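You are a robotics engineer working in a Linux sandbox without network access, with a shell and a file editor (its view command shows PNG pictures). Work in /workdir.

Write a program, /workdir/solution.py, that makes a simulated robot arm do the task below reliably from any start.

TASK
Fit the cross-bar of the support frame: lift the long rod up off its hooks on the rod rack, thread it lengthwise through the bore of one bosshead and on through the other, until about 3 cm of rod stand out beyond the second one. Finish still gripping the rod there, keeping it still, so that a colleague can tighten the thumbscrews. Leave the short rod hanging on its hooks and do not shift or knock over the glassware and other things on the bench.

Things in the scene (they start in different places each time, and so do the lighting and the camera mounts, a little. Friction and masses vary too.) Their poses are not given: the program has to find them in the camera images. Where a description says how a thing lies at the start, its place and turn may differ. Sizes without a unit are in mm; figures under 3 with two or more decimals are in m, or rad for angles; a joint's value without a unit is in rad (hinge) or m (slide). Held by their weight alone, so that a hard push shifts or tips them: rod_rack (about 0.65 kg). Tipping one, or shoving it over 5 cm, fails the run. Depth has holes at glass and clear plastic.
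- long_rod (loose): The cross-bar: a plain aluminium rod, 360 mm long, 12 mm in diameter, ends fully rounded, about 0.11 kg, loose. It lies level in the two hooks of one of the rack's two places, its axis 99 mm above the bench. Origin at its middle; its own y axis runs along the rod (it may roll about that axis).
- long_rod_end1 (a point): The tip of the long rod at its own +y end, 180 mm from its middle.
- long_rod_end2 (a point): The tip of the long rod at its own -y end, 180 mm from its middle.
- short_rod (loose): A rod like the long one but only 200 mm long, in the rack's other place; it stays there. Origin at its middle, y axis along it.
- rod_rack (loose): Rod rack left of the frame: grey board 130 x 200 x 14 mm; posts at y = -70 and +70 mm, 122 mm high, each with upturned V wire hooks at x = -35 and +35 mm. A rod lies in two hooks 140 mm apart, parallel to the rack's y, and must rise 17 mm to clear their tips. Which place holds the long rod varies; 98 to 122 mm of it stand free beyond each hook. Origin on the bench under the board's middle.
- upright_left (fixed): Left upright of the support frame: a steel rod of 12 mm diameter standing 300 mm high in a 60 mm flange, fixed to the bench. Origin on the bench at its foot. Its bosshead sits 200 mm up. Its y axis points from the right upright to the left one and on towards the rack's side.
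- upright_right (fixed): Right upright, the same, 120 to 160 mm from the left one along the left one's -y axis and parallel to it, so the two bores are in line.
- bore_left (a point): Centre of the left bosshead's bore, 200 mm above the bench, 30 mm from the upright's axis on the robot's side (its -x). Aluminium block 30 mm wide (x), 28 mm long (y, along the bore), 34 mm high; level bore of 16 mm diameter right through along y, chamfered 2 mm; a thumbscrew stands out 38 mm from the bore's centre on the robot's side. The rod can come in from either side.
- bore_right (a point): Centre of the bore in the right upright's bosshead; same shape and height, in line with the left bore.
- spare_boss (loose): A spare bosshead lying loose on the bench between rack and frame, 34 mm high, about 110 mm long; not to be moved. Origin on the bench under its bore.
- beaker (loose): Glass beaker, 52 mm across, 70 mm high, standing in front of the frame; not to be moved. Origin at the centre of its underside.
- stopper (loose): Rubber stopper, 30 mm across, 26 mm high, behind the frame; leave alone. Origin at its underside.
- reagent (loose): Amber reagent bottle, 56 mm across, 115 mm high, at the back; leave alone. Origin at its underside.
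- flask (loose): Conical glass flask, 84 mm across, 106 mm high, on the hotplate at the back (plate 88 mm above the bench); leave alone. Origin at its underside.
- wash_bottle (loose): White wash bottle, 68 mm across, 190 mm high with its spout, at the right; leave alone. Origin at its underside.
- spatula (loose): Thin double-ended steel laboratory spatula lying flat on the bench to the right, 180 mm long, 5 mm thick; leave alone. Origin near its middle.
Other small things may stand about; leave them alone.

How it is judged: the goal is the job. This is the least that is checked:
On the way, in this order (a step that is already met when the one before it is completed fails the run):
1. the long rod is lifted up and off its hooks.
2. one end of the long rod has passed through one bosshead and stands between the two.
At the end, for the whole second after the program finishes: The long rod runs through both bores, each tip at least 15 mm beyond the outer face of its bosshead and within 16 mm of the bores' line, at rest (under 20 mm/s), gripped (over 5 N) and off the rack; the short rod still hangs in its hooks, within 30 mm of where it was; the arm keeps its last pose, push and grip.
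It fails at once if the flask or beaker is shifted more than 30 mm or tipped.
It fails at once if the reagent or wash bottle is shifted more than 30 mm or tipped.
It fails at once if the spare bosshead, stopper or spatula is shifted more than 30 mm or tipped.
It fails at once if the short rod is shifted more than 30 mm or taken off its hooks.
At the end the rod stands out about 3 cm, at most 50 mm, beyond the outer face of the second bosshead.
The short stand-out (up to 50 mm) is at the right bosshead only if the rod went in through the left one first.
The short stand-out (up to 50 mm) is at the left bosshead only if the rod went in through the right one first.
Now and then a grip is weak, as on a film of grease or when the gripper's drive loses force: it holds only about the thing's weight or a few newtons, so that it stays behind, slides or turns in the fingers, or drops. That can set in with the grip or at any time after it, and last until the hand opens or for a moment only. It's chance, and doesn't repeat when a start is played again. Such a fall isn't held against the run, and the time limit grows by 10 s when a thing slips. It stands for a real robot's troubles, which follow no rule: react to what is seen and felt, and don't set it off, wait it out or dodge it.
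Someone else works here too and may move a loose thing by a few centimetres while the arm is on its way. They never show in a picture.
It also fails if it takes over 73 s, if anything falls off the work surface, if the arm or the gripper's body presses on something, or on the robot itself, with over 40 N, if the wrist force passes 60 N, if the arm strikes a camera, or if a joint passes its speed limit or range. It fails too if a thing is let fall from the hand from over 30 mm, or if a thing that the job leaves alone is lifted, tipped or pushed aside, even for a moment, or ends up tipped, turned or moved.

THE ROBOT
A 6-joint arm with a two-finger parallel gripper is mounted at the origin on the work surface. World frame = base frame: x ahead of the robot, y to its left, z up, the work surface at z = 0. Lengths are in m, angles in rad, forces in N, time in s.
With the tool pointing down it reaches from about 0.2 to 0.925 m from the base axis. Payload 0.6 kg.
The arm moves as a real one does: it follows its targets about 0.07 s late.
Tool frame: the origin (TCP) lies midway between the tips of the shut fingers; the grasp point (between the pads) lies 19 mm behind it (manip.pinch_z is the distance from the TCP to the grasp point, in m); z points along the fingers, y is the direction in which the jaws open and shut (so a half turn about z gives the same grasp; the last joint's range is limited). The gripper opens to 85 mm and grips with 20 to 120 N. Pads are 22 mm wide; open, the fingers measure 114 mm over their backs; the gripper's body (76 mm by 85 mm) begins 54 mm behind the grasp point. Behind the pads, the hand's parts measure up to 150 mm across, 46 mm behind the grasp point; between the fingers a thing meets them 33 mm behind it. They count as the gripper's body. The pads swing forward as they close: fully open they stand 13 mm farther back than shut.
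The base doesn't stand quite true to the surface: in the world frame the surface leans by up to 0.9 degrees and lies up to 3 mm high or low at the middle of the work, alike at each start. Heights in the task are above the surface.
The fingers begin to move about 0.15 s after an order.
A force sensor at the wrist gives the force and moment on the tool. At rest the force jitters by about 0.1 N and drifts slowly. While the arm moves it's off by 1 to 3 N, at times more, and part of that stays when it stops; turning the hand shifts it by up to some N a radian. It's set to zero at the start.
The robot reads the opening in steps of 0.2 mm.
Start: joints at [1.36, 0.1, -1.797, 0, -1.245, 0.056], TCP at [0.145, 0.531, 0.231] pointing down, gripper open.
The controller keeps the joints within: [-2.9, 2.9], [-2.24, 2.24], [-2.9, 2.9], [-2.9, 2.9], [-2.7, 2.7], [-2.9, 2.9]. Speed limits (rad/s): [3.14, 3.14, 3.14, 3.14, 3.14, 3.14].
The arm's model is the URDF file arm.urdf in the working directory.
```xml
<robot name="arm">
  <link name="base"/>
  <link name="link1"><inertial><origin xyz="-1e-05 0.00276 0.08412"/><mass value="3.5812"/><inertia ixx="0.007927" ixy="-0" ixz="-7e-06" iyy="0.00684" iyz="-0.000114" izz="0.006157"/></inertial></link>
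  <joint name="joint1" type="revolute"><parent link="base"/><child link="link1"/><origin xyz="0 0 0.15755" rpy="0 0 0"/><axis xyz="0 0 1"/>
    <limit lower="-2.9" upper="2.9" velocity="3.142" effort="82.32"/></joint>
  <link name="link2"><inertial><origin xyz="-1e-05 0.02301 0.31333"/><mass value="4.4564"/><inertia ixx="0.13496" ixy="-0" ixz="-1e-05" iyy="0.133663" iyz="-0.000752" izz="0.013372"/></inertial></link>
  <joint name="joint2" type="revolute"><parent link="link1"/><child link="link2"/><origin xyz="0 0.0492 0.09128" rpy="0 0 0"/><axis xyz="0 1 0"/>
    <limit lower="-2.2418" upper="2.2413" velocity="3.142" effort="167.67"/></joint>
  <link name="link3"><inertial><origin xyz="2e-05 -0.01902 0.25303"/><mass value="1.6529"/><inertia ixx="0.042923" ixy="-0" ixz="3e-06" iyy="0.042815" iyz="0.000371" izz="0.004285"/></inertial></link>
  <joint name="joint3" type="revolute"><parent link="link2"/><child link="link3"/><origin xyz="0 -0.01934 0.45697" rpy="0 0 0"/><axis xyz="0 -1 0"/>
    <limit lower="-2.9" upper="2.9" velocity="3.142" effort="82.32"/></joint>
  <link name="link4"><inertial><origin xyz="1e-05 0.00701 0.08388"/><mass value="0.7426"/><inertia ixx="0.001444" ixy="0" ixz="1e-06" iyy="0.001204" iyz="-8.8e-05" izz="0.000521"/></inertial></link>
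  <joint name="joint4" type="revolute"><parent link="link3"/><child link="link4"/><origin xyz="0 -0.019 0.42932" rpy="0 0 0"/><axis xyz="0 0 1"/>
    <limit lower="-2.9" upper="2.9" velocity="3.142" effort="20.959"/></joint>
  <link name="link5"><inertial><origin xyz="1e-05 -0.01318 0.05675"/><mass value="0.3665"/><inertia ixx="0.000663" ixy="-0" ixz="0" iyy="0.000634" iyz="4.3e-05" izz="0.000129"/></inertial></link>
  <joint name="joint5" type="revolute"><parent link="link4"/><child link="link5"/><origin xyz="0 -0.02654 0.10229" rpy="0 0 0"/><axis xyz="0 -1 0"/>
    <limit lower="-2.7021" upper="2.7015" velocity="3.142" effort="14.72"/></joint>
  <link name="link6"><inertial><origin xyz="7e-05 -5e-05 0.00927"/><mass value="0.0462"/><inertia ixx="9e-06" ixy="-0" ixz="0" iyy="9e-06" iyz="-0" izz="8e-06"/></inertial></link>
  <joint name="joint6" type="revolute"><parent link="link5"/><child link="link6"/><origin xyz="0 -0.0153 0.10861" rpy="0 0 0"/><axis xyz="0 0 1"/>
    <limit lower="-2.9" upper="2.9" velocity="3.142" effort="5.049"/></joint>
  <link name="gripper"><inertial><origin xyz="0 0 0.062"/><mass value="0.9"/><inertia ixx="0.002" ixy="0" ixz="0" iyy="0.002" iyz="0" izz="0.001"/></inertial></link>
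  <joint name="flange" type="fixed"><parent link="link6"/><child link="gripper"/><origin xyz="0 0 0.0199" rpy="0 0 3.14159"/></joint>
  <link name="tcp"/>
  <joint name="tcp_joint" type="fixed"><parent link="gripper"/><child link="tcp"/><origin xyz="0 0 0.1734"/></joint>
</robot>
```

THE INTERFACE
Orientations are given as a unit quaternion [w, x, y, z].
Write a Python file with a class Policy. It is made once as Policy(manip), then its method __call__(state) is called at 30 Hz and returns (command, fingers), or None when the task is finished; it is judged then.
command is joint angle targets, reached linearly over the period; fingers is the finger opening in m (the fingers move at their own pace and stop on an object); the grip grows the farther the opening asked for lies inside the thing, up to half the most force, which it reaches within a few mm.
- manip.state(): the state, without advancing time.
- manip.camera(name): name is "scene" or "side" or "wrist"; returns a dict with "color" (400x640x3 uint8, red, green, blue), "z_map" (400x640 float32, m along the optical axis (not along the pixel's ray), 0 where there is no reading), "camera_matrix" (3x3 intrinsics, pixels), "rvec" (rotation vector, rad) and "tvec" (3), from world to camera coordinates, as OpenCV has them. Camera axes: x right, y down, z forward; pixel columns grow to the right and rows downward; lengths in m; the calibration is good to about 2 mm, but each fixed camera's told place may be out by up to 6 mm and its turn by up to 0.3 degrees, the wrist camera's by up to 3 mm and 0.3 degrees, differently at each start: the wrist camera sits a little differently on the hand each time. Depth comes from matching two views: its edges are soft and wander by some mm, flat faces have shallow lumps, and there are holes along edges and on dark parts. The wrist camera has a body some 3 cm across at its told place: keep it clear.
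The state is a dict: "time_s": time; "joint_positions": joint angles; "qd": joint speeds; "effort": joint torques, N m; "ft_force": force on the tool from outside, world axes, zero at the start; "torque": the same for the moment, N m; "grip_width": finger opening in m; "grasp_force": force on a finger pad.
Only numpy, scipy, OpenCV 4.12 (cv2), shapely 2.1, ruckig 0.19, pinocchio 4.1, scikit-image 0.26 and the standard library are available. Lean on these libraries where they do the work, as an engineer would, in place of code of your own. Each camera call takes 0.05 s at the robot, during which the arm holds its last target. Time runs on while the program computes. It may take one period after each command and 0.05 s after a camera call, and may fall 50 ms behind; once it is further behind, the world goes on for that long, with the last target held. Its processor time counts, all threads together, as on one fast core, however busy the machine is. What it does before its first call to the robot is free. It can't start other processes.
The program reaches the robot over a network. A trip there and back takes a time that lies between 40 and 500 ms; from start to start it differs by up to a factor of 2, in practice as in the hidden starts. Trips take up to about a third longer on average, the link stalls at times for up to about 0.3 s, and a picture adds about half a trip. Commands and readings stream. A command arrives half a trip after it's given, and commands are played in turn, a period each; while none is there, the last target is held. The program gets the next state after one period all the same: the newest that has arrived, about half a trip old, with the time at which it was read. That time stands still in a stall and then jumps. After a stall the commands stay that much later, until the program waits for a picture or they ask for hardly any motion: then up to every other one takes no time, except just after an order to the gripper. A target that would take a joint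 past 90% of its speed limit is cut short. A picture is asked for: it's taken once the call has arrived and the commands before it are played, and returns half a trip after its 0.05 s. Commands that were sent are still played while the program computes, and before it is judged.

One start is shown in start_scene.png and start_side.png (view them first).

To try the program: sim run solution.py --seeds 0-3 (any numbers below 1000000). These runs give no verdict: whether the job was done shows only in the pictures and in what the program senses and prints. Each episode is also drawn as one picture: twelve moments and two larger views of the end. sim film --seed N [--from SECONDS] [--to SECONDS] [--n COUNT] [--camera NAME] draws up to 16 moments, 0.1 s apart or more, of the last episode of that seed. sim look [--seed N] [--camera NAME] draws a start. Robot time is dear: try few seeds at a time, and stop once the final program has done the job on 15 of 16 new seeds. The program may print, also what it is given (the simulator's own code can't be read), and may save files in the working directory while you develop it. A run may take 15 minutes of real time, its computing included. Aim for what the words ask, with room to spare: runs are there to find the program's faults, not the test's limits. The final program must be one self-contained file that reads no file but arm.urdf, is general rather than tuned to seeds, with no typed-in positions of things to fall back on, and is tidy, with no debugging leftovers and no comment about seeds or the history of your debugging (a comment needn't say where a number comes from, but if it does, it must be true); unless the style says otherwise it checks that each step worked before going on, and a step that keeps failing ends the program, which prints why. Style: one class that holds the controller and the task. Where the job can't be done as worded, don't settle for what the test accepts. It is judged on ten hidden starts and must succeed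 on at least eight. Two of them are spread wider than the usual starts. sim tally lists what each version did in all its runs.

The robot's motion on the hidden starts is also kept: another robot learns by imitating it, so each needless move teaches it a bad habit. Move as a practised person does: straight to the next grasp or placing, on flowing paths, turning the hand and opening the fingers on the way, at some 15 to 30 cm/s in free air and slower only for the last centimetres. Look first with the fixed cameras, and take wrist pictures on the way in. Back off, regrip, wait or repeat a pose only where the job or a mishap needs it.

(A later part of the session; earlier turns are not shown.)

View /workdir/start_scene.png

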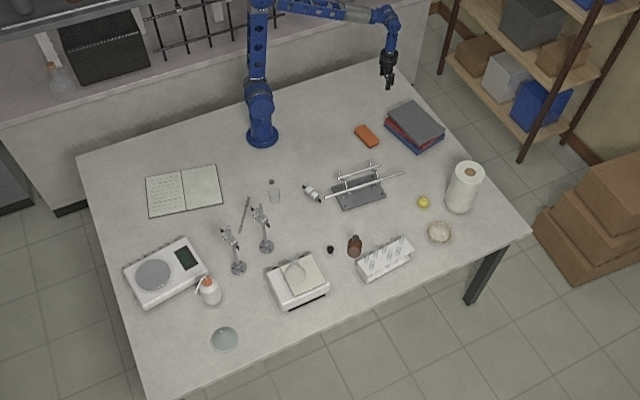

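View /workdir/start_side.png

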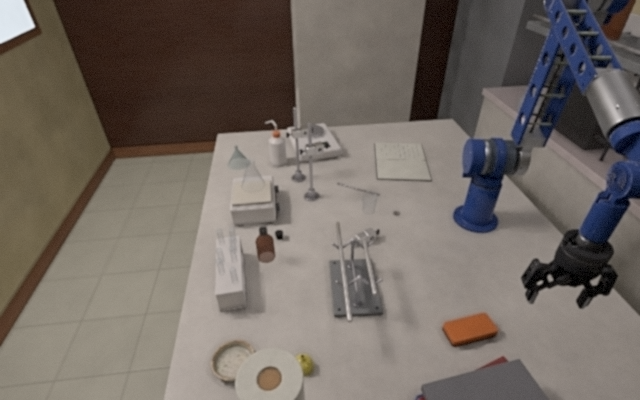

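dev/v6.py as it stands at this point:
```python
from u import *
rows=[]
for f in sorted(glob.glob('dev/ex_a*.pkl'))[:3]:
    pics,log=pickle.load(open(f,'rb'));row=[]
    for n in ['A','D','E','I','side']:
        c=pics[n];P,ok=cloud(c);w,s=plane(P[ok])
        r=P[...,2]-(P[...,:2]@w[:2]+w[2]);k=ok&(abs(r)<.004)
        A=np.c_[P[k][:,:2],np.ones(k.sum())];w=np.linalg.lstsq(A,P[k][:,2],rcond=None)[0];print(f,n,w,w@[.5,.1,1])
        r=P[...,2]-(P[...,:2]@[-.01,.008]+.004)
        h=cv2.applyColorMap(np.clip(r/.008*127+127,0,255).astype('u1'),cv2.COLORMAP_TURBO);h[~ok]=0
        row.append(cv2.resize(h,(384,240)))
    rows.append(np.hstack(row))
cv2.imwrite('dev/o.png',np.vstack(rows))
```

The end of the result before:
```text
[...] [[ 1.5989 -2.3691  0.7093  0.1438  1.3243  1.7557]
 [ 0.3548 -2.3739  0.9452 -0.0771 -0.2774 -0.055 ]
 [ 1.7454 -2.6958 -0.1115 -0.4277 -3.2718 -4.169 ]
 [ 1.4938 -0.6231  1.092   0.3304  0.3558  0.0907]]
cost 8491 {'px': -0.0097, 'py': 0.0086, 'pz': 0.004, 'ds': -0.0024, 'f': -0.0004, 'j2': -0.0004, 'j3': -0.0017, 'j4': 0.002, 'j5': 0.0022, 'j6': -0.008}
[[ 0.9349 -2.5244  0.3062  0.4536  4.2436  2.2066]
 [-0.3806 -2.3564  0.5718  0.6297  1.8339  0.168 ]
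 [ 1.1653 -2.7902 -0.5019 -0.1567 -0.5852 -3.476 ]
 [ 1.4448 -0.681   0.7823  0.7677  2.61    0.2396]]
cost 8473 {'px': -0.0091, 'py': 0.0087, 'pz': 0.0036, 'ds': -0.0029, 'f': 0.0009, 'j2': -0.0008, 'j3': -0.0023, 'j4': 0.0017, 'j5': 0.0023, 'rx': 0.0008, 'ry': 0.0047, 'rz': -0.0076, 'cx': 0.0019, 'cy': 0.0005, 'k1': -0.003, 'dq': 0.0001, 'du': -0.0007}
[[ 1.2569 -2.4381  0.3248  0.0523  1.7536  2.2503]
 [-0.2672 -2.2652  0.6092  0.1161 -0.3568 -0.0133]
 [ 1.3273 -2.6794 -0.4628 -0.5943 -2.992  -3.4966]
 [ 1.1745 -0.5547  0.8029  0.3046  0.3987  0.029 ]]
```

```bash
cd /workdir; cat > dev/p_head.py <<'E'
"""Fit the cross-bar: take the long rod off its rack and thread it through both bossheads.

The fixed cameras give rough places. Wrist pictures on the way in give the bores and the rod,
and one more, just before the first bore, gives the rod's lie in the fingers.

Poses are pinocchio SE3s. The hand's pose is that of its grasp point. A rod's pose has its
origin at the leading tip, x towards the tail and z downwards, so that it is turned like the
hand that holds it. The "mouth" is the pose of a rod about to enter the left bore.
"""
from collections import deque
from itertools import permutations
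from types import SimpleNamespace

import cv2
import numpy as np
import pinocchio as pin
from ruckig import InputParameter, Ruckig, Trajectory
from scipy import ndimage
from scipy.optimize import least_squares
from scipy.spatial import cKDTree

DT = 1 / 30
X, Y, Z = np.eye(3)

ROD_LENGTH = 0.360
RADIUS = 0.006            # of the rods and the uprights
RACK_HEIGHT = 0.099       # of a rod's axis in the hooks
BORE_HEIGHT = 0.200
BORE_OFFSET = 0.030       # from the upright's axis
BORE_RADIUS = 0.008
BLOCK = np.array([0.014, 0.015, 0.017])   # half sizes: along the bore, across it, upwards
STAND_OUT = 0.030

TAIL = 0.068              # rod left behind the grasp point, which then lies outside the hooks
E
cat > dev/p_vis.py <<'E'
    # ------------------------------------------------------------------ geometry

    @staticmethod
    def unit(v):
        return v / np.linalg.norm(v)

    @staticmethod
    def shift(x=0.0, y=0.0, z=0.0):
        return pin.SE3(np.eye(3), np.array([x, y, z], float))

    @staticmethod
    def apply(pose, points):
        return points @ pose.rotation.T + pose.translation

    def pose_along(self, origin, axis, down):
        """The pose at origin with x along axis and z as near to down as can be."""
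        x = self.unit(axis)
        y = self.unit(np.cross(down, x))
        return pin.SE3(np.column_stack([x, y, np.cross(x, y)]), origin)

    # -------------------------------------------------------------------- vision

    def picture(self, name):
        """Take a picture, with its points in the world and the bench plane as it shows it."""
        raw = self.manip.camera(name)
        self.state = self.manip.state()
        camera = pin.SE3(cv2.Rodrigues(np.asarray(raw["rvec"], float))[0],
                         np.asarray(raw["tvec"], float).ravel()).inverse()
        K, depth = np.asarray(raw["camera_matrix"]), raw["z_map"]
        v, u = np.nonzero(depth)
        z = depth[v, u]
        points = self.apply(camera, np.column_stack(
            [(u - K[0, 2]) / K[0, 0] * z, (v - K[1, 2]) / K[1, 1] * z, z]))
        view = SimpleNamespace(
            camera=camera, K=K, depth=depth, points=points, bench=self.fit_bench(points[::17]),
            grey=cv2.GaussianBlur(raw["color"].astype(np.float32) @ np.full(3, 1 / 3, np.float32),
                                  (0, 0), 0.7))
        view.height = (points - view.bench.translation) @ view.bench.rotation[:, 2]
        if name == "wrist":
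            view.hand = camera * self.camera_mount.inverse()
        return view

    def fit_bench(self, points):
        """The bench's pose: origin under the robot's base, z along its normal."""
        near = points[(np.abs(points[:, 2]) < 0.03) & (np.abs(points[:, :2] - [0.5, 0]) < [0.4, 0.65]).all(1)]
        if len(near) < 300:
            return self.bench
        A = np.column_stack([near[:, :2], np.ones(len(near))])
        error = near[:, 2] - np.percentile(near[:, 2], 30)
        for band in (0.008, 0.006, 0.004, 0.003, 0.003):
            keep = np.abs(error) < band
            plane = np.linalg.lstsq(A[keep], near[keep, 2], rcond=None)[0]
            error = near[:, 2] - A @ plane
        return self.pose_along(plane[2] * Z, X + plane[0] * Z, np.r_[-plane[:2], 1])

    def on_bench(self, view, low, high):
        """Bench x, y of the view's points that lie between two heights, within the arm's reach."""
        points = self.apply(view.bench.inverse(), view.points[(view.height > low) & (view.height < high)])
        return points[(points[:, 0] > 0.2) & (np.hypot(points[:, 0], points[:, 1]) < 0.925), :2]

    def spot_bossheads(self, view):
        """Rough bench x, y of the left and right bosshead: two lumps with nothing bulky below."""
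        top, below = self.on_bench(view, 0.18, 0.24), self.on_bench(view, 0.04, 0.15)
        tree = cKDTree(top)
        crowd = tree.query_ball_point(top, 0.025, return_length=True)
        lumps = []
        while crowd.size and crowd.max() > 8:
            size, centre = crowd.max(), top[crowd.argmax()]
            crowd[np.linalg.norm(top - centre, axis=1) < 0.065] = 0
            for _ in range(2):
                centre = top[tree.query_ball_point(centre, 0.04)].mean(0)
            bulk = np.sum(np.linalg.norm(below - centre, axis=1) < 0.045)
            lumps.append((min(size / (bulk + 20), 1), centre))
        pairs = [(a * b, left, right) for (a, left), (b, right) in permutations(lumps, 2)
                 if 0.10 < np.linalg.norm(left - right) < 0.18
                 and left[1] - right[1] > abs(left[0] - right[0])]
        return np.array(max(pairs, key=lambda pair: pair[0])[1:]) if pairs else None

    def spot_rod(self, view):
        """Rough pose of the long rod on the rack: the best thin line of its length and height."""
        points = self.on_bench(view, RACK_HEIGHT - 0.024, RACK_HEIGHT + 0.016)
        points = np.unique(np.round(points / 0.003), axis=0) * 0.003
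        cell, best = np.array([0.01, 0.004]), (0.5, None, None)
        for angle in np.radians(np.arange(45, 135, 1.0)):
            turn = pin.exp3(angle * Z)[:2, :2]
            index = ((points @ turn + 1) / cell).astype(int)
            grid = np.zeros((200, 500), np.float32)
            grid[index[:, 0], index[:, 1]] = 1
            line = cv2.dilate(grid, np.ones((1, 3)))
            flanks = np.roll(line, 6, 1) + np.roll(line, -6, 1)
            score = cv2.blur(line + 0.1 * grid - 0.5 * flanks, (1, round(ROD_LENGTH / cell[0])))
            if score.max() > best[0]:
                peak = np.unravel_index(score.argmax(), score.shape)
                best = (score.max(), turn @ ((peak + np.array([0, 0.5])) * cell - 1), turn[:, 0])
        _, middle, axis = best
        if middle is None:
            return None
        return view.bench * self.pose_along(
            np.r_[middle - axis * ROD_LENGTH / 2, RACK_HEIGHT], np.r_[axis, 0], -Z)

    def project(self, view, points):
        local = self.apply(view.camera.inverse(), points)
        return local[:, :2] / local[:, 2:] * np.diag(view.K)[:2] + view.K[:2, 2], local[:, 2]

    def find_edges(self, view, points, tangents, reach):
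        """For points on a model's outline, the nearest brightness edges within reach pixels.

        Returns their pixels, the outline's normals in the picture and which ones were found.
        """
        pixels, distance = self.project(view, points)
        along = self.project(view, points + 0.001 * tangents)[0] - pixels
        normals = along[:, ::-1] * [1, -1] / np.linalg.norm(along, axis=1, keepdims=True)
        steps = np.arange(-reach - 0.5, reach + 0.6, 0.25)
        samples = pixels[:, None] + steps[:, None] * normals[:, None]
        profile = ndimage.map_coordinates(view.grey, [samples[..., 1], samples[..., 0]], order=1)
        slope = np.abs(profile[:, 4:] - profile[:, :-4])
        steps = steps[2:-2]
        peaks = (slope == ndimage.maximum_filter1d(slope, 5)) & (slope > 2.5)
        peaks[:, [0, -1]] = False
        score = peaks * np.sqrt(slope) * np.exp(-(steps / reach) ** 2)
        seen = ndimage.map_coordinates(view.depth, [samples[..., 1], samples[..., 0]], order=0)
        hidden = ((seen > 0) & (seen < distance[:, None] - 0.025)).any(1)
        inside = ((pixels > 5) & (pixels < np.array(view.depth.shape[::-1]) - 6)).all(1)
        found = (score.max(1) > 0) & inside & ~hidden
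        return pixels + steps[score.argmax(1)][:, None] * normals, normals, found

    def silhouette(self, view, centres, axis):
        """Points on both visible edges of a 12 mm rod through centres, one edge after the other."""
        side = np.cross(axis, centres - view.camera.translation)
        side *= RADIUS / np.linalg.norm(side, axis=1, keepdims=True)
        return np.vstack([centres + side, centres - side])

    def fit_frame(self, view, rough):
        """Fit the support frame to a wrist view. Returns the mouth and the bores' spacing."""
        points = self.apply(view.bench.inverse(), view.points[np.abs(view.height - 0.17) < 0.12])
        eye = view.bench.actInv(view.camera.translation)

        def bores(p):
            axis = np.r_[p[0:2] - p[2:4], 0]
            return [self.pose_along(np.r_[xy, BORE_HEIGHT + p[4]], axis, -Z) for xy in (p[0:2], p[2:4])]

        def surface_error(p, groups):
            """Distances to the blocks, or above and below them to the uprights."""
            errors = []
            for bore, group in zip(bores(p), groups):
                local = self.apply(bore.inverse(), group)
                out = np.abs(local - BORE_OFFSET / 2 * Y) - BLOCK - BORE_OFFSET / 2 * Y
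                block = np.linalg.norm(np.maximum(out, 0), axis=1) + np.minimum(out.max(1), 0)
                upright = np.hypot(local[:, 0], local[:, 1] - BORE_OFFSET) - RADIUS
                errors.append(np.where(np.abs(group[:, 2] - BORE_HEIGHT) < 0.022, block, upright))
            return np.concatenate(errors)

        heights = np.r_[np.arange(0.04, 0.175, 0.005), np.arange(0.23, 0.295, 0.005)]
        angles = np.linspace(0, 2 * np.pi, 20, endpoint=False)
        ring = np.column_stack([0 * angles, np.cos(angles), np.sin(angles)])
        span = np.linspace(-0.012, 0.012, 8)[:, None]
        face = np.vstack([BORE_RADIUS * ring, span * Y + BLOCK[2] * Z, span * Y - BLOCK[2] * Z]) + BLOCK[0] * X
        face_tangents = np.vstack([np.cross(X, ring), np.tile(Y, (2 * len(span), 1))])

        def outline(p):
            points, tangents, up = [], [], view.bench.rotation[:, 2]
            for bore in bores(p):
                bore = view.bench * bore
                centres = bore.act(BORE_OFFSET * Y) + (heights[:, None] - BORE_HEIGHT) * up
                points += [self.silhouette(view, centres, up), self.apply(bore, face)]
                tangents += [np.tile(up, (2 * len(heights), 1)), face_tangents @ bore.rotation.T]
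            return np.vstack(points), np.vstack(tangents)

        # Start from the place where a block-sized face, square to the frame, holds most points.
        p = np.r_[rough.ravel(), 0]
        band = points[np.abs(points[:, 2] - BORE_HEIGHT) < 0.014]
        for _ in range(2):
            for i, bore in enumerate(bores(p)):
                local = self.apply(bore.inverse(), band)
                cells = np.arange(-0.0605, 0.061, 0.001)
                count = np.histogram2d(local[:, 0], local[:, 1], [cells, cells])[0]
                count = ndimage.gaussian_filter(ndimage.uniform_filter(count, (5, 57), mode="constant"), 1.5)
                if count.max() * 5 * 57 < 60:
                    return None
                x, y = cells[list(np.unravel_index(count.argmax(), count.shape))] + 0.0005
                p[2 * i:2 * i + 2] = bore.act(np.array([x - BLOCK[0], y - BORE_OFFSET / 2, 0]))[:2]

        groups = []
        for bore in bores(p):
            local = self.apply(bore.inverse(), points)
            group = points[(np.abs(local[:, 0] - 0.008) < 0.014) & (np.abs(local[:, 1] - 0.015) < 0.032)]
            groups.append(group[::len(group) // 300 + 1])
        p = least_squares(surface_error, p, args=(groups,), loss="cauchy", f_scale=0.001, max_nfev=10).x
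        for reach in (3, 2):
            edges, normals, found = self.find_edges(view, *outline(p), reach)

            def errors(p):
                offsets = np.sum((self.project(view, outline(p)[0])[0] - edges) * normals, 1)
                return np.r_[offsets[found] / 0.4, surface_error(p, groups) / 0.002]

            fit = least_squares(errors, p, loss="cauchy", x_scale=0.001, max_nfev=6)
            p = fit.x
        agree = np.zeros(len(found))
        agree[found] = np.abs(fit.fun[:found.sum()]) < 2
        spacing = np.linalg.norm(p[0:2] - p[2:4])
        self.dbg = (p, agree.reshape(2, -1).sum(1), outline(p)[0], edges, agree)
        if agree.reshape(2, -1).sum(1).min() < 20 or not 0.10 < spacing < 0.18:
            return None
        return view.bench * bores(p)[0] * self.shift(BLOCK[0]), spacing

    def off_hand(self, view):
        """Which points of a wrist view are not on the gripper."""
        local = self.apply(view.hand.inverse(), view.points)
        x, z = np.abs(local[:, 0]), local[:, 2]
        return ~(((x < 0.016) & (z < 0.026)) | ((x < 0.024) & (z < -0.012)) | ((x < 0.045) & (z < -0.05))) \
            | (np.abs(local[:, 1]) > 0.08)

    def finger_offset(self, view):
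        """How far to the side a wrist view shows the middle between the open fingers."""
        local = self.apply(view.hand.inverse(), view.points)
        front = local[(np.abs(local[:, 0] - 0.011) < 0.004) & (np.abs(local[:, 1]) < 0.07)]
        middles = []
        for z in np.arange(-0.014, 0.004, 0.002):
            y = front[np.abs(front[:, 2] - z) < 0.001, 1]
            sides = [y[y < 0], y[y > 0]]
            if min(map(len, sides)) > 5:
                middles.append(np.mean([np.percentile(side, [5, 95]) for side in sides]))
        return np.clip(np.median(middles), -0.005, 0.005) if middles else 0.0

    def find_line(self, points, guess, max_turn):
        """The longest thin straight run in points, as a pose at its middle, by random sampling."""
        points = points[np.unique(np.round(points / 0.004).astype(int) @ [1, 1 << 12, 1 << 24],
                                  return_index=True)[1]]
        if len(points) < 15:
            return None
        a, b = points[self.random.integers(len(points), size=(2, 6000))]
        length = np.linalg.norm(b - a, axis=1) + 1e-9
        axes = (b - a) / length[:, None]
        cosine = axes @ guess.rotation[:, 0]
        best = (2, None)
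        for i in np.flatnonzero((length > 0.025) & (cosine > np.cos(max_turn)))[:250]:
            offset = points - a[i]
            along = offset @ axes[i]
            apart = np.sqrt(np.abs(np.einsum("ij,ij->i", offset, offset) - along ** 2))
            slot = ((along + 2) / 0.008).astype(int)
            core = np.bincount(slot[apart < 0.006], minlength=500)
            shell = np.bincount(slot[(apart > 0.014) & (apart < 0.022)], minlength=500)
            thin = (core > 1) & (shell <= core)
            score = thin.sum() + 0.02 * core[thin].sum()
            if score > best[0]:
                best = (score, points[(apart < 0.008) & thin[slot]], axes[i])
        if best[1] is None:
            return None
        _, run, axis = best
        main = np.linalg.svd(run - run.mean(0), full_matrices=False)[2][0]
        return self.pose_along(run.mean(0) - RADIUS * 0.7 * Z, main * np.sign(main @ axis), -Z)

    def fit_rod(self, view, guess, reach, max_turn):
        """Fit the rod to a wrist view, within reach and max_turn of a guessed pose.

        Returns its pose and whether an end was in sight; if not, its place along its own axis is
        that of the guess. Returns None if there is no rod.
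        """
        points = view.points[(view.height > 0.007) & self.off_hand(view)]
        local = self.apply(guess.inverse(), points)
        local[:, 0] -= np.clip(local[:, 0], 0, ROD_LENGTH)
        line = self.find_line(points[np.linalg.norm(local, axis=1) < reach], guess, max_turn)
        if line is None:
            return None

        def moved(p):
            return line * pin.SE3(pin.exp3(np.r_[0, p[2:]]), np.r_[0, p[:2]])

        def surface_error(p):
            return np.linalg.norm(self.apply(moved(p).inverse(), body)[:, 1:], axis=1) - RADIUS

        def outline(p):
            pose = moved(p)
            return self.silhouette(view, self.apply(pose, stations[:, None] * X), pose.rotation[:, 0])

        for _ in range(2):
            local = self.apply(line.inverse(), points)
            close = np.flatnonzero(np.hypot(local[:, 1], local[:, 2]) < RADIUS + 0.003)
            close = close[np.argsort(local[close, 0])]
            runs = np.split(close, np.flatnonzero(np.diff(local[close, 0]) > 0.05) + 1)
            close = max(runs, key=len)
            if len(close) < 60:
                return None
            first, last = local[close[[4, -5]], 0]
            close = close[(local[close, 0] > first + 0.002) & (local[close, 0] < last - RADIUS)]
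            if last - first < 0.025 or len(close) < 30:
                return None
            body = points[close[::len(close) // 1000 + 1]]
            line = moved(least_squares(surface_error, np.zeros(4), loss="cauchy", f_scale=0.0007,
                                       x_scale=[1, 1, 10, 10], max_nfev=8).x)

        # Depth edges wander, so the sideways lie comes from the middle between the colour edges.
        stations = np.linspace(first, last - RADIUS, 60)
        edges, normals, found = self.find_edges(
            view, outline(np.zeros(4)), np.tile(line.rotation[:, 0], (2 * len(stations), 1)), 4)
        found = found.reshape(2, -1).all(0)

        def errors(p):
            offsets = np.sum((self.project(view, outline(p))[0] - edges) * normals, 1)
            return np.r_[offsets.reshape(2, -1).mean(0)[found] / 0.3, surface_error(p) / 0.002]

        line = moved(least_squares(errors, np.zeros(4), loss="cauchy", x_scale=[1, 1, 10, 10], max_nfev=8).x)
        self.dbg = (found.sum(), first, last)

        # An end is real if the camera sees past it, to something farther away.
        for end, beyond, tip in ((last, 1, last - ROD_LENGTH), (first, -1, first)):
            probes = self.apply(line, (end + beyond * np.linspace(0.004, 0.010, 7))[:, None] * X)
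            pixels, distance = self.project(view, probes)
            seen = ndimage.map_coordinates(view.depth, pixels.T[::-1], order=0)
            if np.sum(seen > distance + 0.002) >= 3 and not np.any((seen > 0) & (seen < distance - 0.012)):
                return line * self.shift(tip), True
        return line * self.shift(line.actInv(guess.translation)[0]), False
E
cat > dev/tv.py <<'E'
import glob,pickle,time
exec(open('dev/p_head.py').read()+'\nclass V:\n'+open('dev/p_vis.py').read())
np.set_printoptions(precision=4,suppress=True,linewidth=170)
model=pin.buildModelFromUrdf('arm.urdf');data=model.createData();fid=model.getFrameId('tcp')
class M:
    def camera(s,n):return s.c
    def state(s):return s.c['st']
ims=[]
for f in sorted(glob.glob('dev/ex_a*.pkl')):
    pics,log=pickle.load(open(f,'rb'));v=V();v.manip=M();v.random=np.random.default_rng(0);v.bench=pin.SE3.Identity()
    c=pics['J'];pin.framesForwardKinematics(model,data,c['st']['joint_positions'])
    v.camera_mount=(data.oMf[fid]*v.shift(z=-.0187)).inverse()*pin.SE3(cv2.Rodrigues(c['rvec'])[0],c['tvec']).inverse()
    def P(k,n='wrist'): v.manip.c=pics[k];return v.picture(n)
    t=time.time();b=v.spot_bossheads(P('scene','scene'));t1=time.time();rod=v.spot_rod(P('side','side'));print(f,b.ravel(),rod.translation,rod.rotation[:,0],t1-t,time.time()-t1)
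    row=[]
    for k in 'ABCD':
        t=time.time();vw=P(k);t1=time.time();r=v.fit_frame(vw,b);t2=time.time()
        print(k,r and (r[0].translation,r[0].rotation[:,0],round(r[1],4)),v.dbg[:2],'%.3f %.3f'%(t1-t,t2-t1), 'fo %.2f'%(v.finger_offset(vw)*1e3))
        im=cv2.resize(pics[k]['color'],None,fx=3,fy=3,interpolation=cv2.INTER_CUBIC);uv=v.project(vw,v.dbg[2])[0]
        for u,a in zip(uv,v.dbg[4]):cv2.circle(im,(int(u[0]*3+1),int(u[1]*3+1)),1,(0,255,0) if a else (0,0,255),-1)
        m=uv.mean(0)*3;row.append(cv2.getRectSubPix(im,(450,450),(m[0],min(m[1]+60,975))))
    ims.append(np.hstack(row))
    for k in 'ABEF':
        vw=P(k);t=time.time();r=v.fit_rod(vw,rod,.06,.4);print(k,r and (r[0].translation,r[0].rotation[:,0],r[1], vw.bench.actInv(r[0]).translation[2], vw.bench.actInv(r[0]).rotation[2,0]),v.dbg[0],'%.3f'%(time.time()-t),'fo %.2f'%(v.finger_offset(vw)*1e3))
    for k in 'GHIJ':
        vw=P(k);t=time.time();r=v.fit_rod(vw,vw.hand*v.shift(-.292),.05,1.);h=vw.hand.actInv(r[0]);print(k,h.translation*1e3,h.rotation[:,0],h.act(.292*X)*1e3,r[1],v.dbg[0],'%.3f'%(time.time()-t))
cv2.imwrite('dev/o.png',np.vstack(ims))
E
OMP_NUM_THREADS=1 python dev/tv.py | sed 's/np.float64//g;s/array//g'
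```

View /workdir/dev/o.png

```text
dev/ex_a4516.pkl [ 0.4479 -0.0058  0.4415 -0.1291] [0.5151 0.0314 0.0972] [0.191  0.9816 0.0086] 0.03620719909667969 0.04071831703186035
A (([0.4407, 0.0038, 0.2035]), ([0.1997, 0.9798, 0.0036]), (0.1244)) (([ 0.4362, -0.0088,  0.4114, -0.1307,  0.0004]), ([82., 35.])) 0.013 0.055 fo -0.10
B (([0.4414, 0.0031, 0.2023]), ([0.2   , 0.9798, 0.0038]), (0.1237)) (([ 0.4365, -0.0094,  0.4117, -0.1306,  0.0001]), ([97., 51.])) 0.019 0.047 fo -0.11
C (([0.4427, 0.002 , 0.2014]), ([0.1987, 0.98  , 0.0032]), (0.1238)) (([ 0.4376, -0.0106,  0.413 , -0.1319, -0.    ]), ([107.,  68.])) 0.015 0.050 fo 0.02
D None (([ 0.4233, -0.0118,  0.4122, -0.1346, -0.0002]), ([ 8., 76.])) 0.011 0.051 fo -0.07
A (([0.5065, 0.0226, 0.1007]), ([0.2107, 0.9775, 0.0076]), True, (0.09814126899130783), (0.004062980675309727)) 52 0.040 fo -0.10
B (([0.5085, 0.0297, 0.1005]), ([0.2123, 0.9772, 0.0065]), True, (0.09889102445793656), (0.002866267202840199)) 55 0.035 fo -0.11
E (([0.5063, 0.0313, 0.1002]), ([0.2164, 0.9763, 0.0038]), True, (0.09883787588595214), (0.0005166520893241273)) 58 0.036 fo 0.07
F (([0.5088, 0.0314, 0.1003]), ([0.2102, 0.9776, 0.004 ]), True, (0.09893759205423437), (0.0006557399339311544)) 50 0.030 fo -0.09
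G [-291.1668   -2.5276    0.1076] [ 1.      0.0082 -0.0011] [ 0.8231 -0.1207 -0.2016] True 39 0.027
H [-291.001    -0.3399    4.299 ] [ 0.9999  0.001  -0.0158] [ 0.9623 -0.0567 -0.3196] True 32 0.029
I [-291.0233   -1.0404    4.2995] [ 0.9999  0.003  -0.0157] [ 0.9394 -0.1729 -0.2825] True 41 0.028
J [-291.3222   -0.8834    4.4731] [ 0.9999  0.0025 -0.0163] [ 0.6382 -0.1543 -0.28  ] True 39 0.029
dev/ex_a4518.pkl [ 0.4498 -0.1632  0.4879 -0.3035] [ 0.5448 -0.0642  0.0971] [-0.1044  0.9945  0.008 ] 0.02278876304626465 0.04368925094604492
A (([ 0.4207, -0.1618,  0.2021]), ([-0.2614,  0.9652,  0.0065]), (0.1431)) (([ 0.4233, -0.1743,  0.4608, -0.3124,  0.0001]), ([74., 55.])) 0.012 0.054 fo -3.14
B (([ 0.4212, -0.162 ,  0.2012]), ([-0.262 ,  0.965 ,  0.0066]), (0.1434)) (([ 0.4233, -0.1746,  0.4609, -0.313 , -0.0002]), ([89., 57.])) 0.011 0.051 fo -3.14
C (([ 0.4229, -0.1647,  0.1998]), ([-0.2633,  0.9647,  0.0079]), (0.1431)) (([ 0.4248, -0.1771,  0.4625, -0.3151, -0.0007]), ([111.,  35.])) 0.012 0.047 fo -3.18
D (([ 0.4339, -0.1614,  0.198 ]), ([-0.1963,  0.9805,  0.0079]), (0.1418)) (([ 0.4342, -0.1741,  0.462 , -0.3131, -0.0014]), ([29., 70.])) 0.011 0.056 fo -3.03
A (([ 0.5421, -0.0456,  0.0999]), ([-0.0879,  0.9961,  0.01  ]), True, (0.09794589761785813), (0.004235282960509064)) 47 0.040 fo -3.14
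B (([ 0.5424, -0.0437,  0.1   ]), ([-0.0878,  0.9961,  0.0039]), True, (0.09901342039194304), (-0.0014902589713134693)) 50 0.037 fo -3.14
E (([ 0.5413, -0.0424,  0.0992]), ([-0.088 ,  0.9961,  0.0062]), True, (0.09878437012844402), (-0.00012038525309397089)) 46 0.035 fo -3.00
F (([ 0.5415, -0.0424,  0.0991]), ([-0.0886,  0.996 ,  0.0067]), True, (0.09875722853693478), (0.00028098374632889046)) 55 0.031 fo -1.67
G [-291.1873   -2.9884    1.8203] [ 1.     -0.0005 -0.0066] [ 0.8062 -3.147  -0.1111] True 42 0.030
H [-291.2022   -2.3661    6.8285] [ 0.9997 -0.0024 -0.0233] [ 0.7175 -3.0567  0.0123] True 35 0.027
I [-291.2373   -2.2693    6.8825] [ 0.9997 -0.0028 -0.0237] [ 0.6793 -3.0794 -0.0471] True 42 0.031
J [-291.2526   -2.0853    6.5546] [ 0.9997 -0.0033 -0.0227] [ 0.6705 -3.0633 -0.0751] True 39 0.030
dev/ex_a5063.pkl [ 0.5048 -0.0035  0.4847 -0.1358] [0.4922 0.0648 0.0932] [0.0698 0.9975 0.0102] 0.012331724166870117 0.04027509689331055
Traceback (most recent call last):
  File "/workdir/dev/tv.py", line 18, in <module>
    print(k,r and (r[0].translation,r[0].rotation[:,0],round(r[1],4)),v.dbg[:2],'%.3f %.3f'%(t1-t,t2-t1), 'fo %.2f'%(v.finger_offset(vw)*1e3))
                                                                      ^^^^^
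AttributeError: 'V' object has no attribute 'dbg'
```

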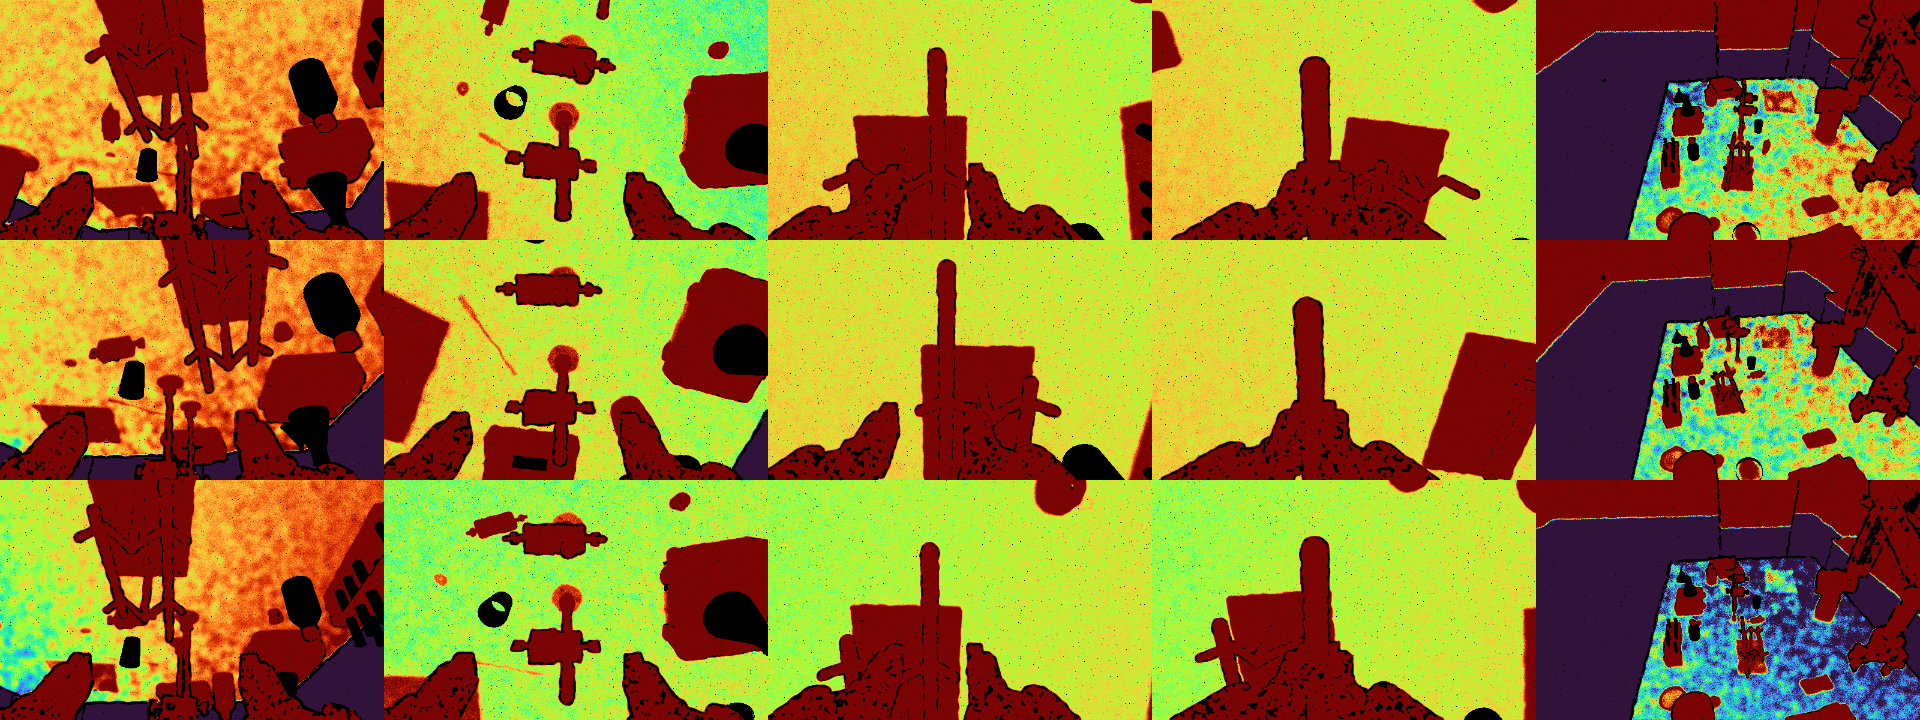

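```bash
cd /workdir; sed -i 's/t=time.time();vw=P(k);t1=time.time();r=v.fit_frame/v.dbg=(0,0,np.array([[.5,0,.2]]),0,[0]);t=time.time();vw=P(k);t1=time.time();r=v.fit_frame/' dev/tv.py; sed -i 's/sides = \[y\[y < 0\], y\[y > 0\]\]/sides = [y[y < -0.011], y[y > 0.011]]/' dev/p_vis.py; OMP_NUM_THREADS=1 python dev/tv.py | sed 's/np.float64//g;s/array//g' | tail -26
```

View /workdir/dev/o.png

```text
dev/ex_a5063.pkl [ 0.5048 -0.0035  0.4847 -0.1358] [0.4922 0.0648 0.0932] [0.0698 0.9975 0.0102] 0.01181793212890625 0.037985801696777344
A None (0, 0) 0.010 0.003 fo -0.70
B (([0.4846, 0.0019, 0.2014]), ([0.1626, 0.9867, 0.0059]), (0.1309)) (([ 0.4819, -0.0106,  0.4606, -0.1397,  0.0001]), ([93., 42.])) 0.011 0.054 fo -0.63
C (([0.4852, 0.0018, 0.2   ]), ([0.1643, 0.9864, 0.0049]), (0.1312)) (([ 0.482 , -0.0108,  0.4605, -0.1402, -0.0004]), ([114.,  38.])) 0.011 0.044 fo -0.70
D (([0.487 , 0.0017, 0.1978]), ([0.1718, 0.9851, 0.005 ]), (0.1311)) (([ 0.4828, -0.0108,  0.4603, -0.14  , -0.0013]), ([26., 97.])) 0.010 0.048 fo -0.70
A (([0.4817, 0.0656, 0.1006]), ([0.0804, 0.9967, 0.0103]), False, (0.09803995924223596), (0.0037771239323794083)) 53 0.035 fo -0.70
B (([0.4824, 0.0617, 0.0998]), ([0.0805, 0.9967, 0.0117]), True, (0.098140376373209), (0.005542438120277906)) 50 0.031 fo -0.63
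E (([0.4769, 0.0619, 0.0997]), ([0.09  , 0.9959, 0.0051]), True, (0.09913639571356668), (-0.0011326589549172624)) 46 0.034 fo -0.44
F (([0.4791, 0.0624, 0.0987]), ([0.0832, 0.9965, 0.0082]), True, (0.09826385222948841), (0.0018117199033501844)) 46 0.028 fo -0.60
G [-290.8699   -6.2399   -0.1288] [ 0.9998  0.0191 -0.0008] [ 1.0768 -0.6623 -0.3626] True 36 0.028
H [-290.9434   -2.6834    5.5972] [ 0.9998  0.0072 -0.0202] [ 0.9898 -0.5939 -0.2879] True 37 0.027
I [-290.9222   -2.9098    5.8744] [ 0.9997  0.0079 -0.0212] [ 1.0029 -0.5956 -0.3221] True 32 0.025
J [-291.2326   -2.9096    5.3409] [ 0.9998  0.0079 -0.0194] [ 0.7032 -0.6152 -0.3365] True 31 0.026
dev/ex_a5765.pkl [ 0.5727 -0.18    0.5892 -0.3213] [ 0.5342 -0.0054  0.1002] [0.1219 0.9925 0.0026] 0.011407136917114258 0.03511834144592285
A None (0, 0) 0.009 0.003 fo -1.37
B None (0, 0) 0.010 0.003 fo -0.94
C (([ 0.5546, -0.1676,  0.1982]), ([-0.0831,  0.9965,  0.0061]), (0.1433)) (([ 0.5538, -0.1805,  0.5657, -0.3234,  0.0002]), ([99., 42.])) 0.010 0.047 fo -1.12
D (([ 0.5679, -0.1661,  0.1962]), ([-0.0019,  1.    ,  0.0057]), (0.1415)) (([ 0.5653, -0.179 ,  0.5656, -0.3204, -0.0009]), ([36., 68.])) 0.010 0.049 fo -1.10
A (([ 0.5362, -0.0056,  0.0991]), ([0.1077, 0.9941, 0.0085]), False, (0.0981611043505763), (0.003546383718218974)) 52 0.037 fo -1.37
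B (([0.5394, 0.0132, 0.0985]), ([0.1059, 0.9943, 0.0122]), True, (0.09816271307788554), (0.007078514025396331)) 56 0.031 fo -0.94
E (([0.5359, 0.0152, 0.1   ]), ([0.1124, 0.9936, 0.0041]), True, (0.09907207957679806), (0.0002133539413013111)) 47 0.032 fo -1.16
F (([0.538 , 0.0159, 0.1001]), ([0.1065, 0.9943, 0.0046]), True, (0.09908759827297127), (0.00025959408155873127)) 54 0.027 fo -1.25
G [-290.7359   -0.6856    1.1342] [ 1.     -0.0014 -0.0047] [ 1.2605 -1.0931 -0.2515] True 30 0.027
H [-290.4297   -0.3796    5.3288] [ 0.9998 -0.0024 -0.0193] [ 1.5149 -1.0704 -0.3162] True 36 0.028
I [-290.5135    0.2436    5.4806] [ 0.9998 -0.0042 -0.0199] [ 1.4263 -0.9775 -0.3189] True 35 0.028
J [-290.7915    0.5208    5.5418] [ 0.9998 -0.005  -0.0201] [ 1.1457 -0.947  -0.3313] True 38 0.029
```

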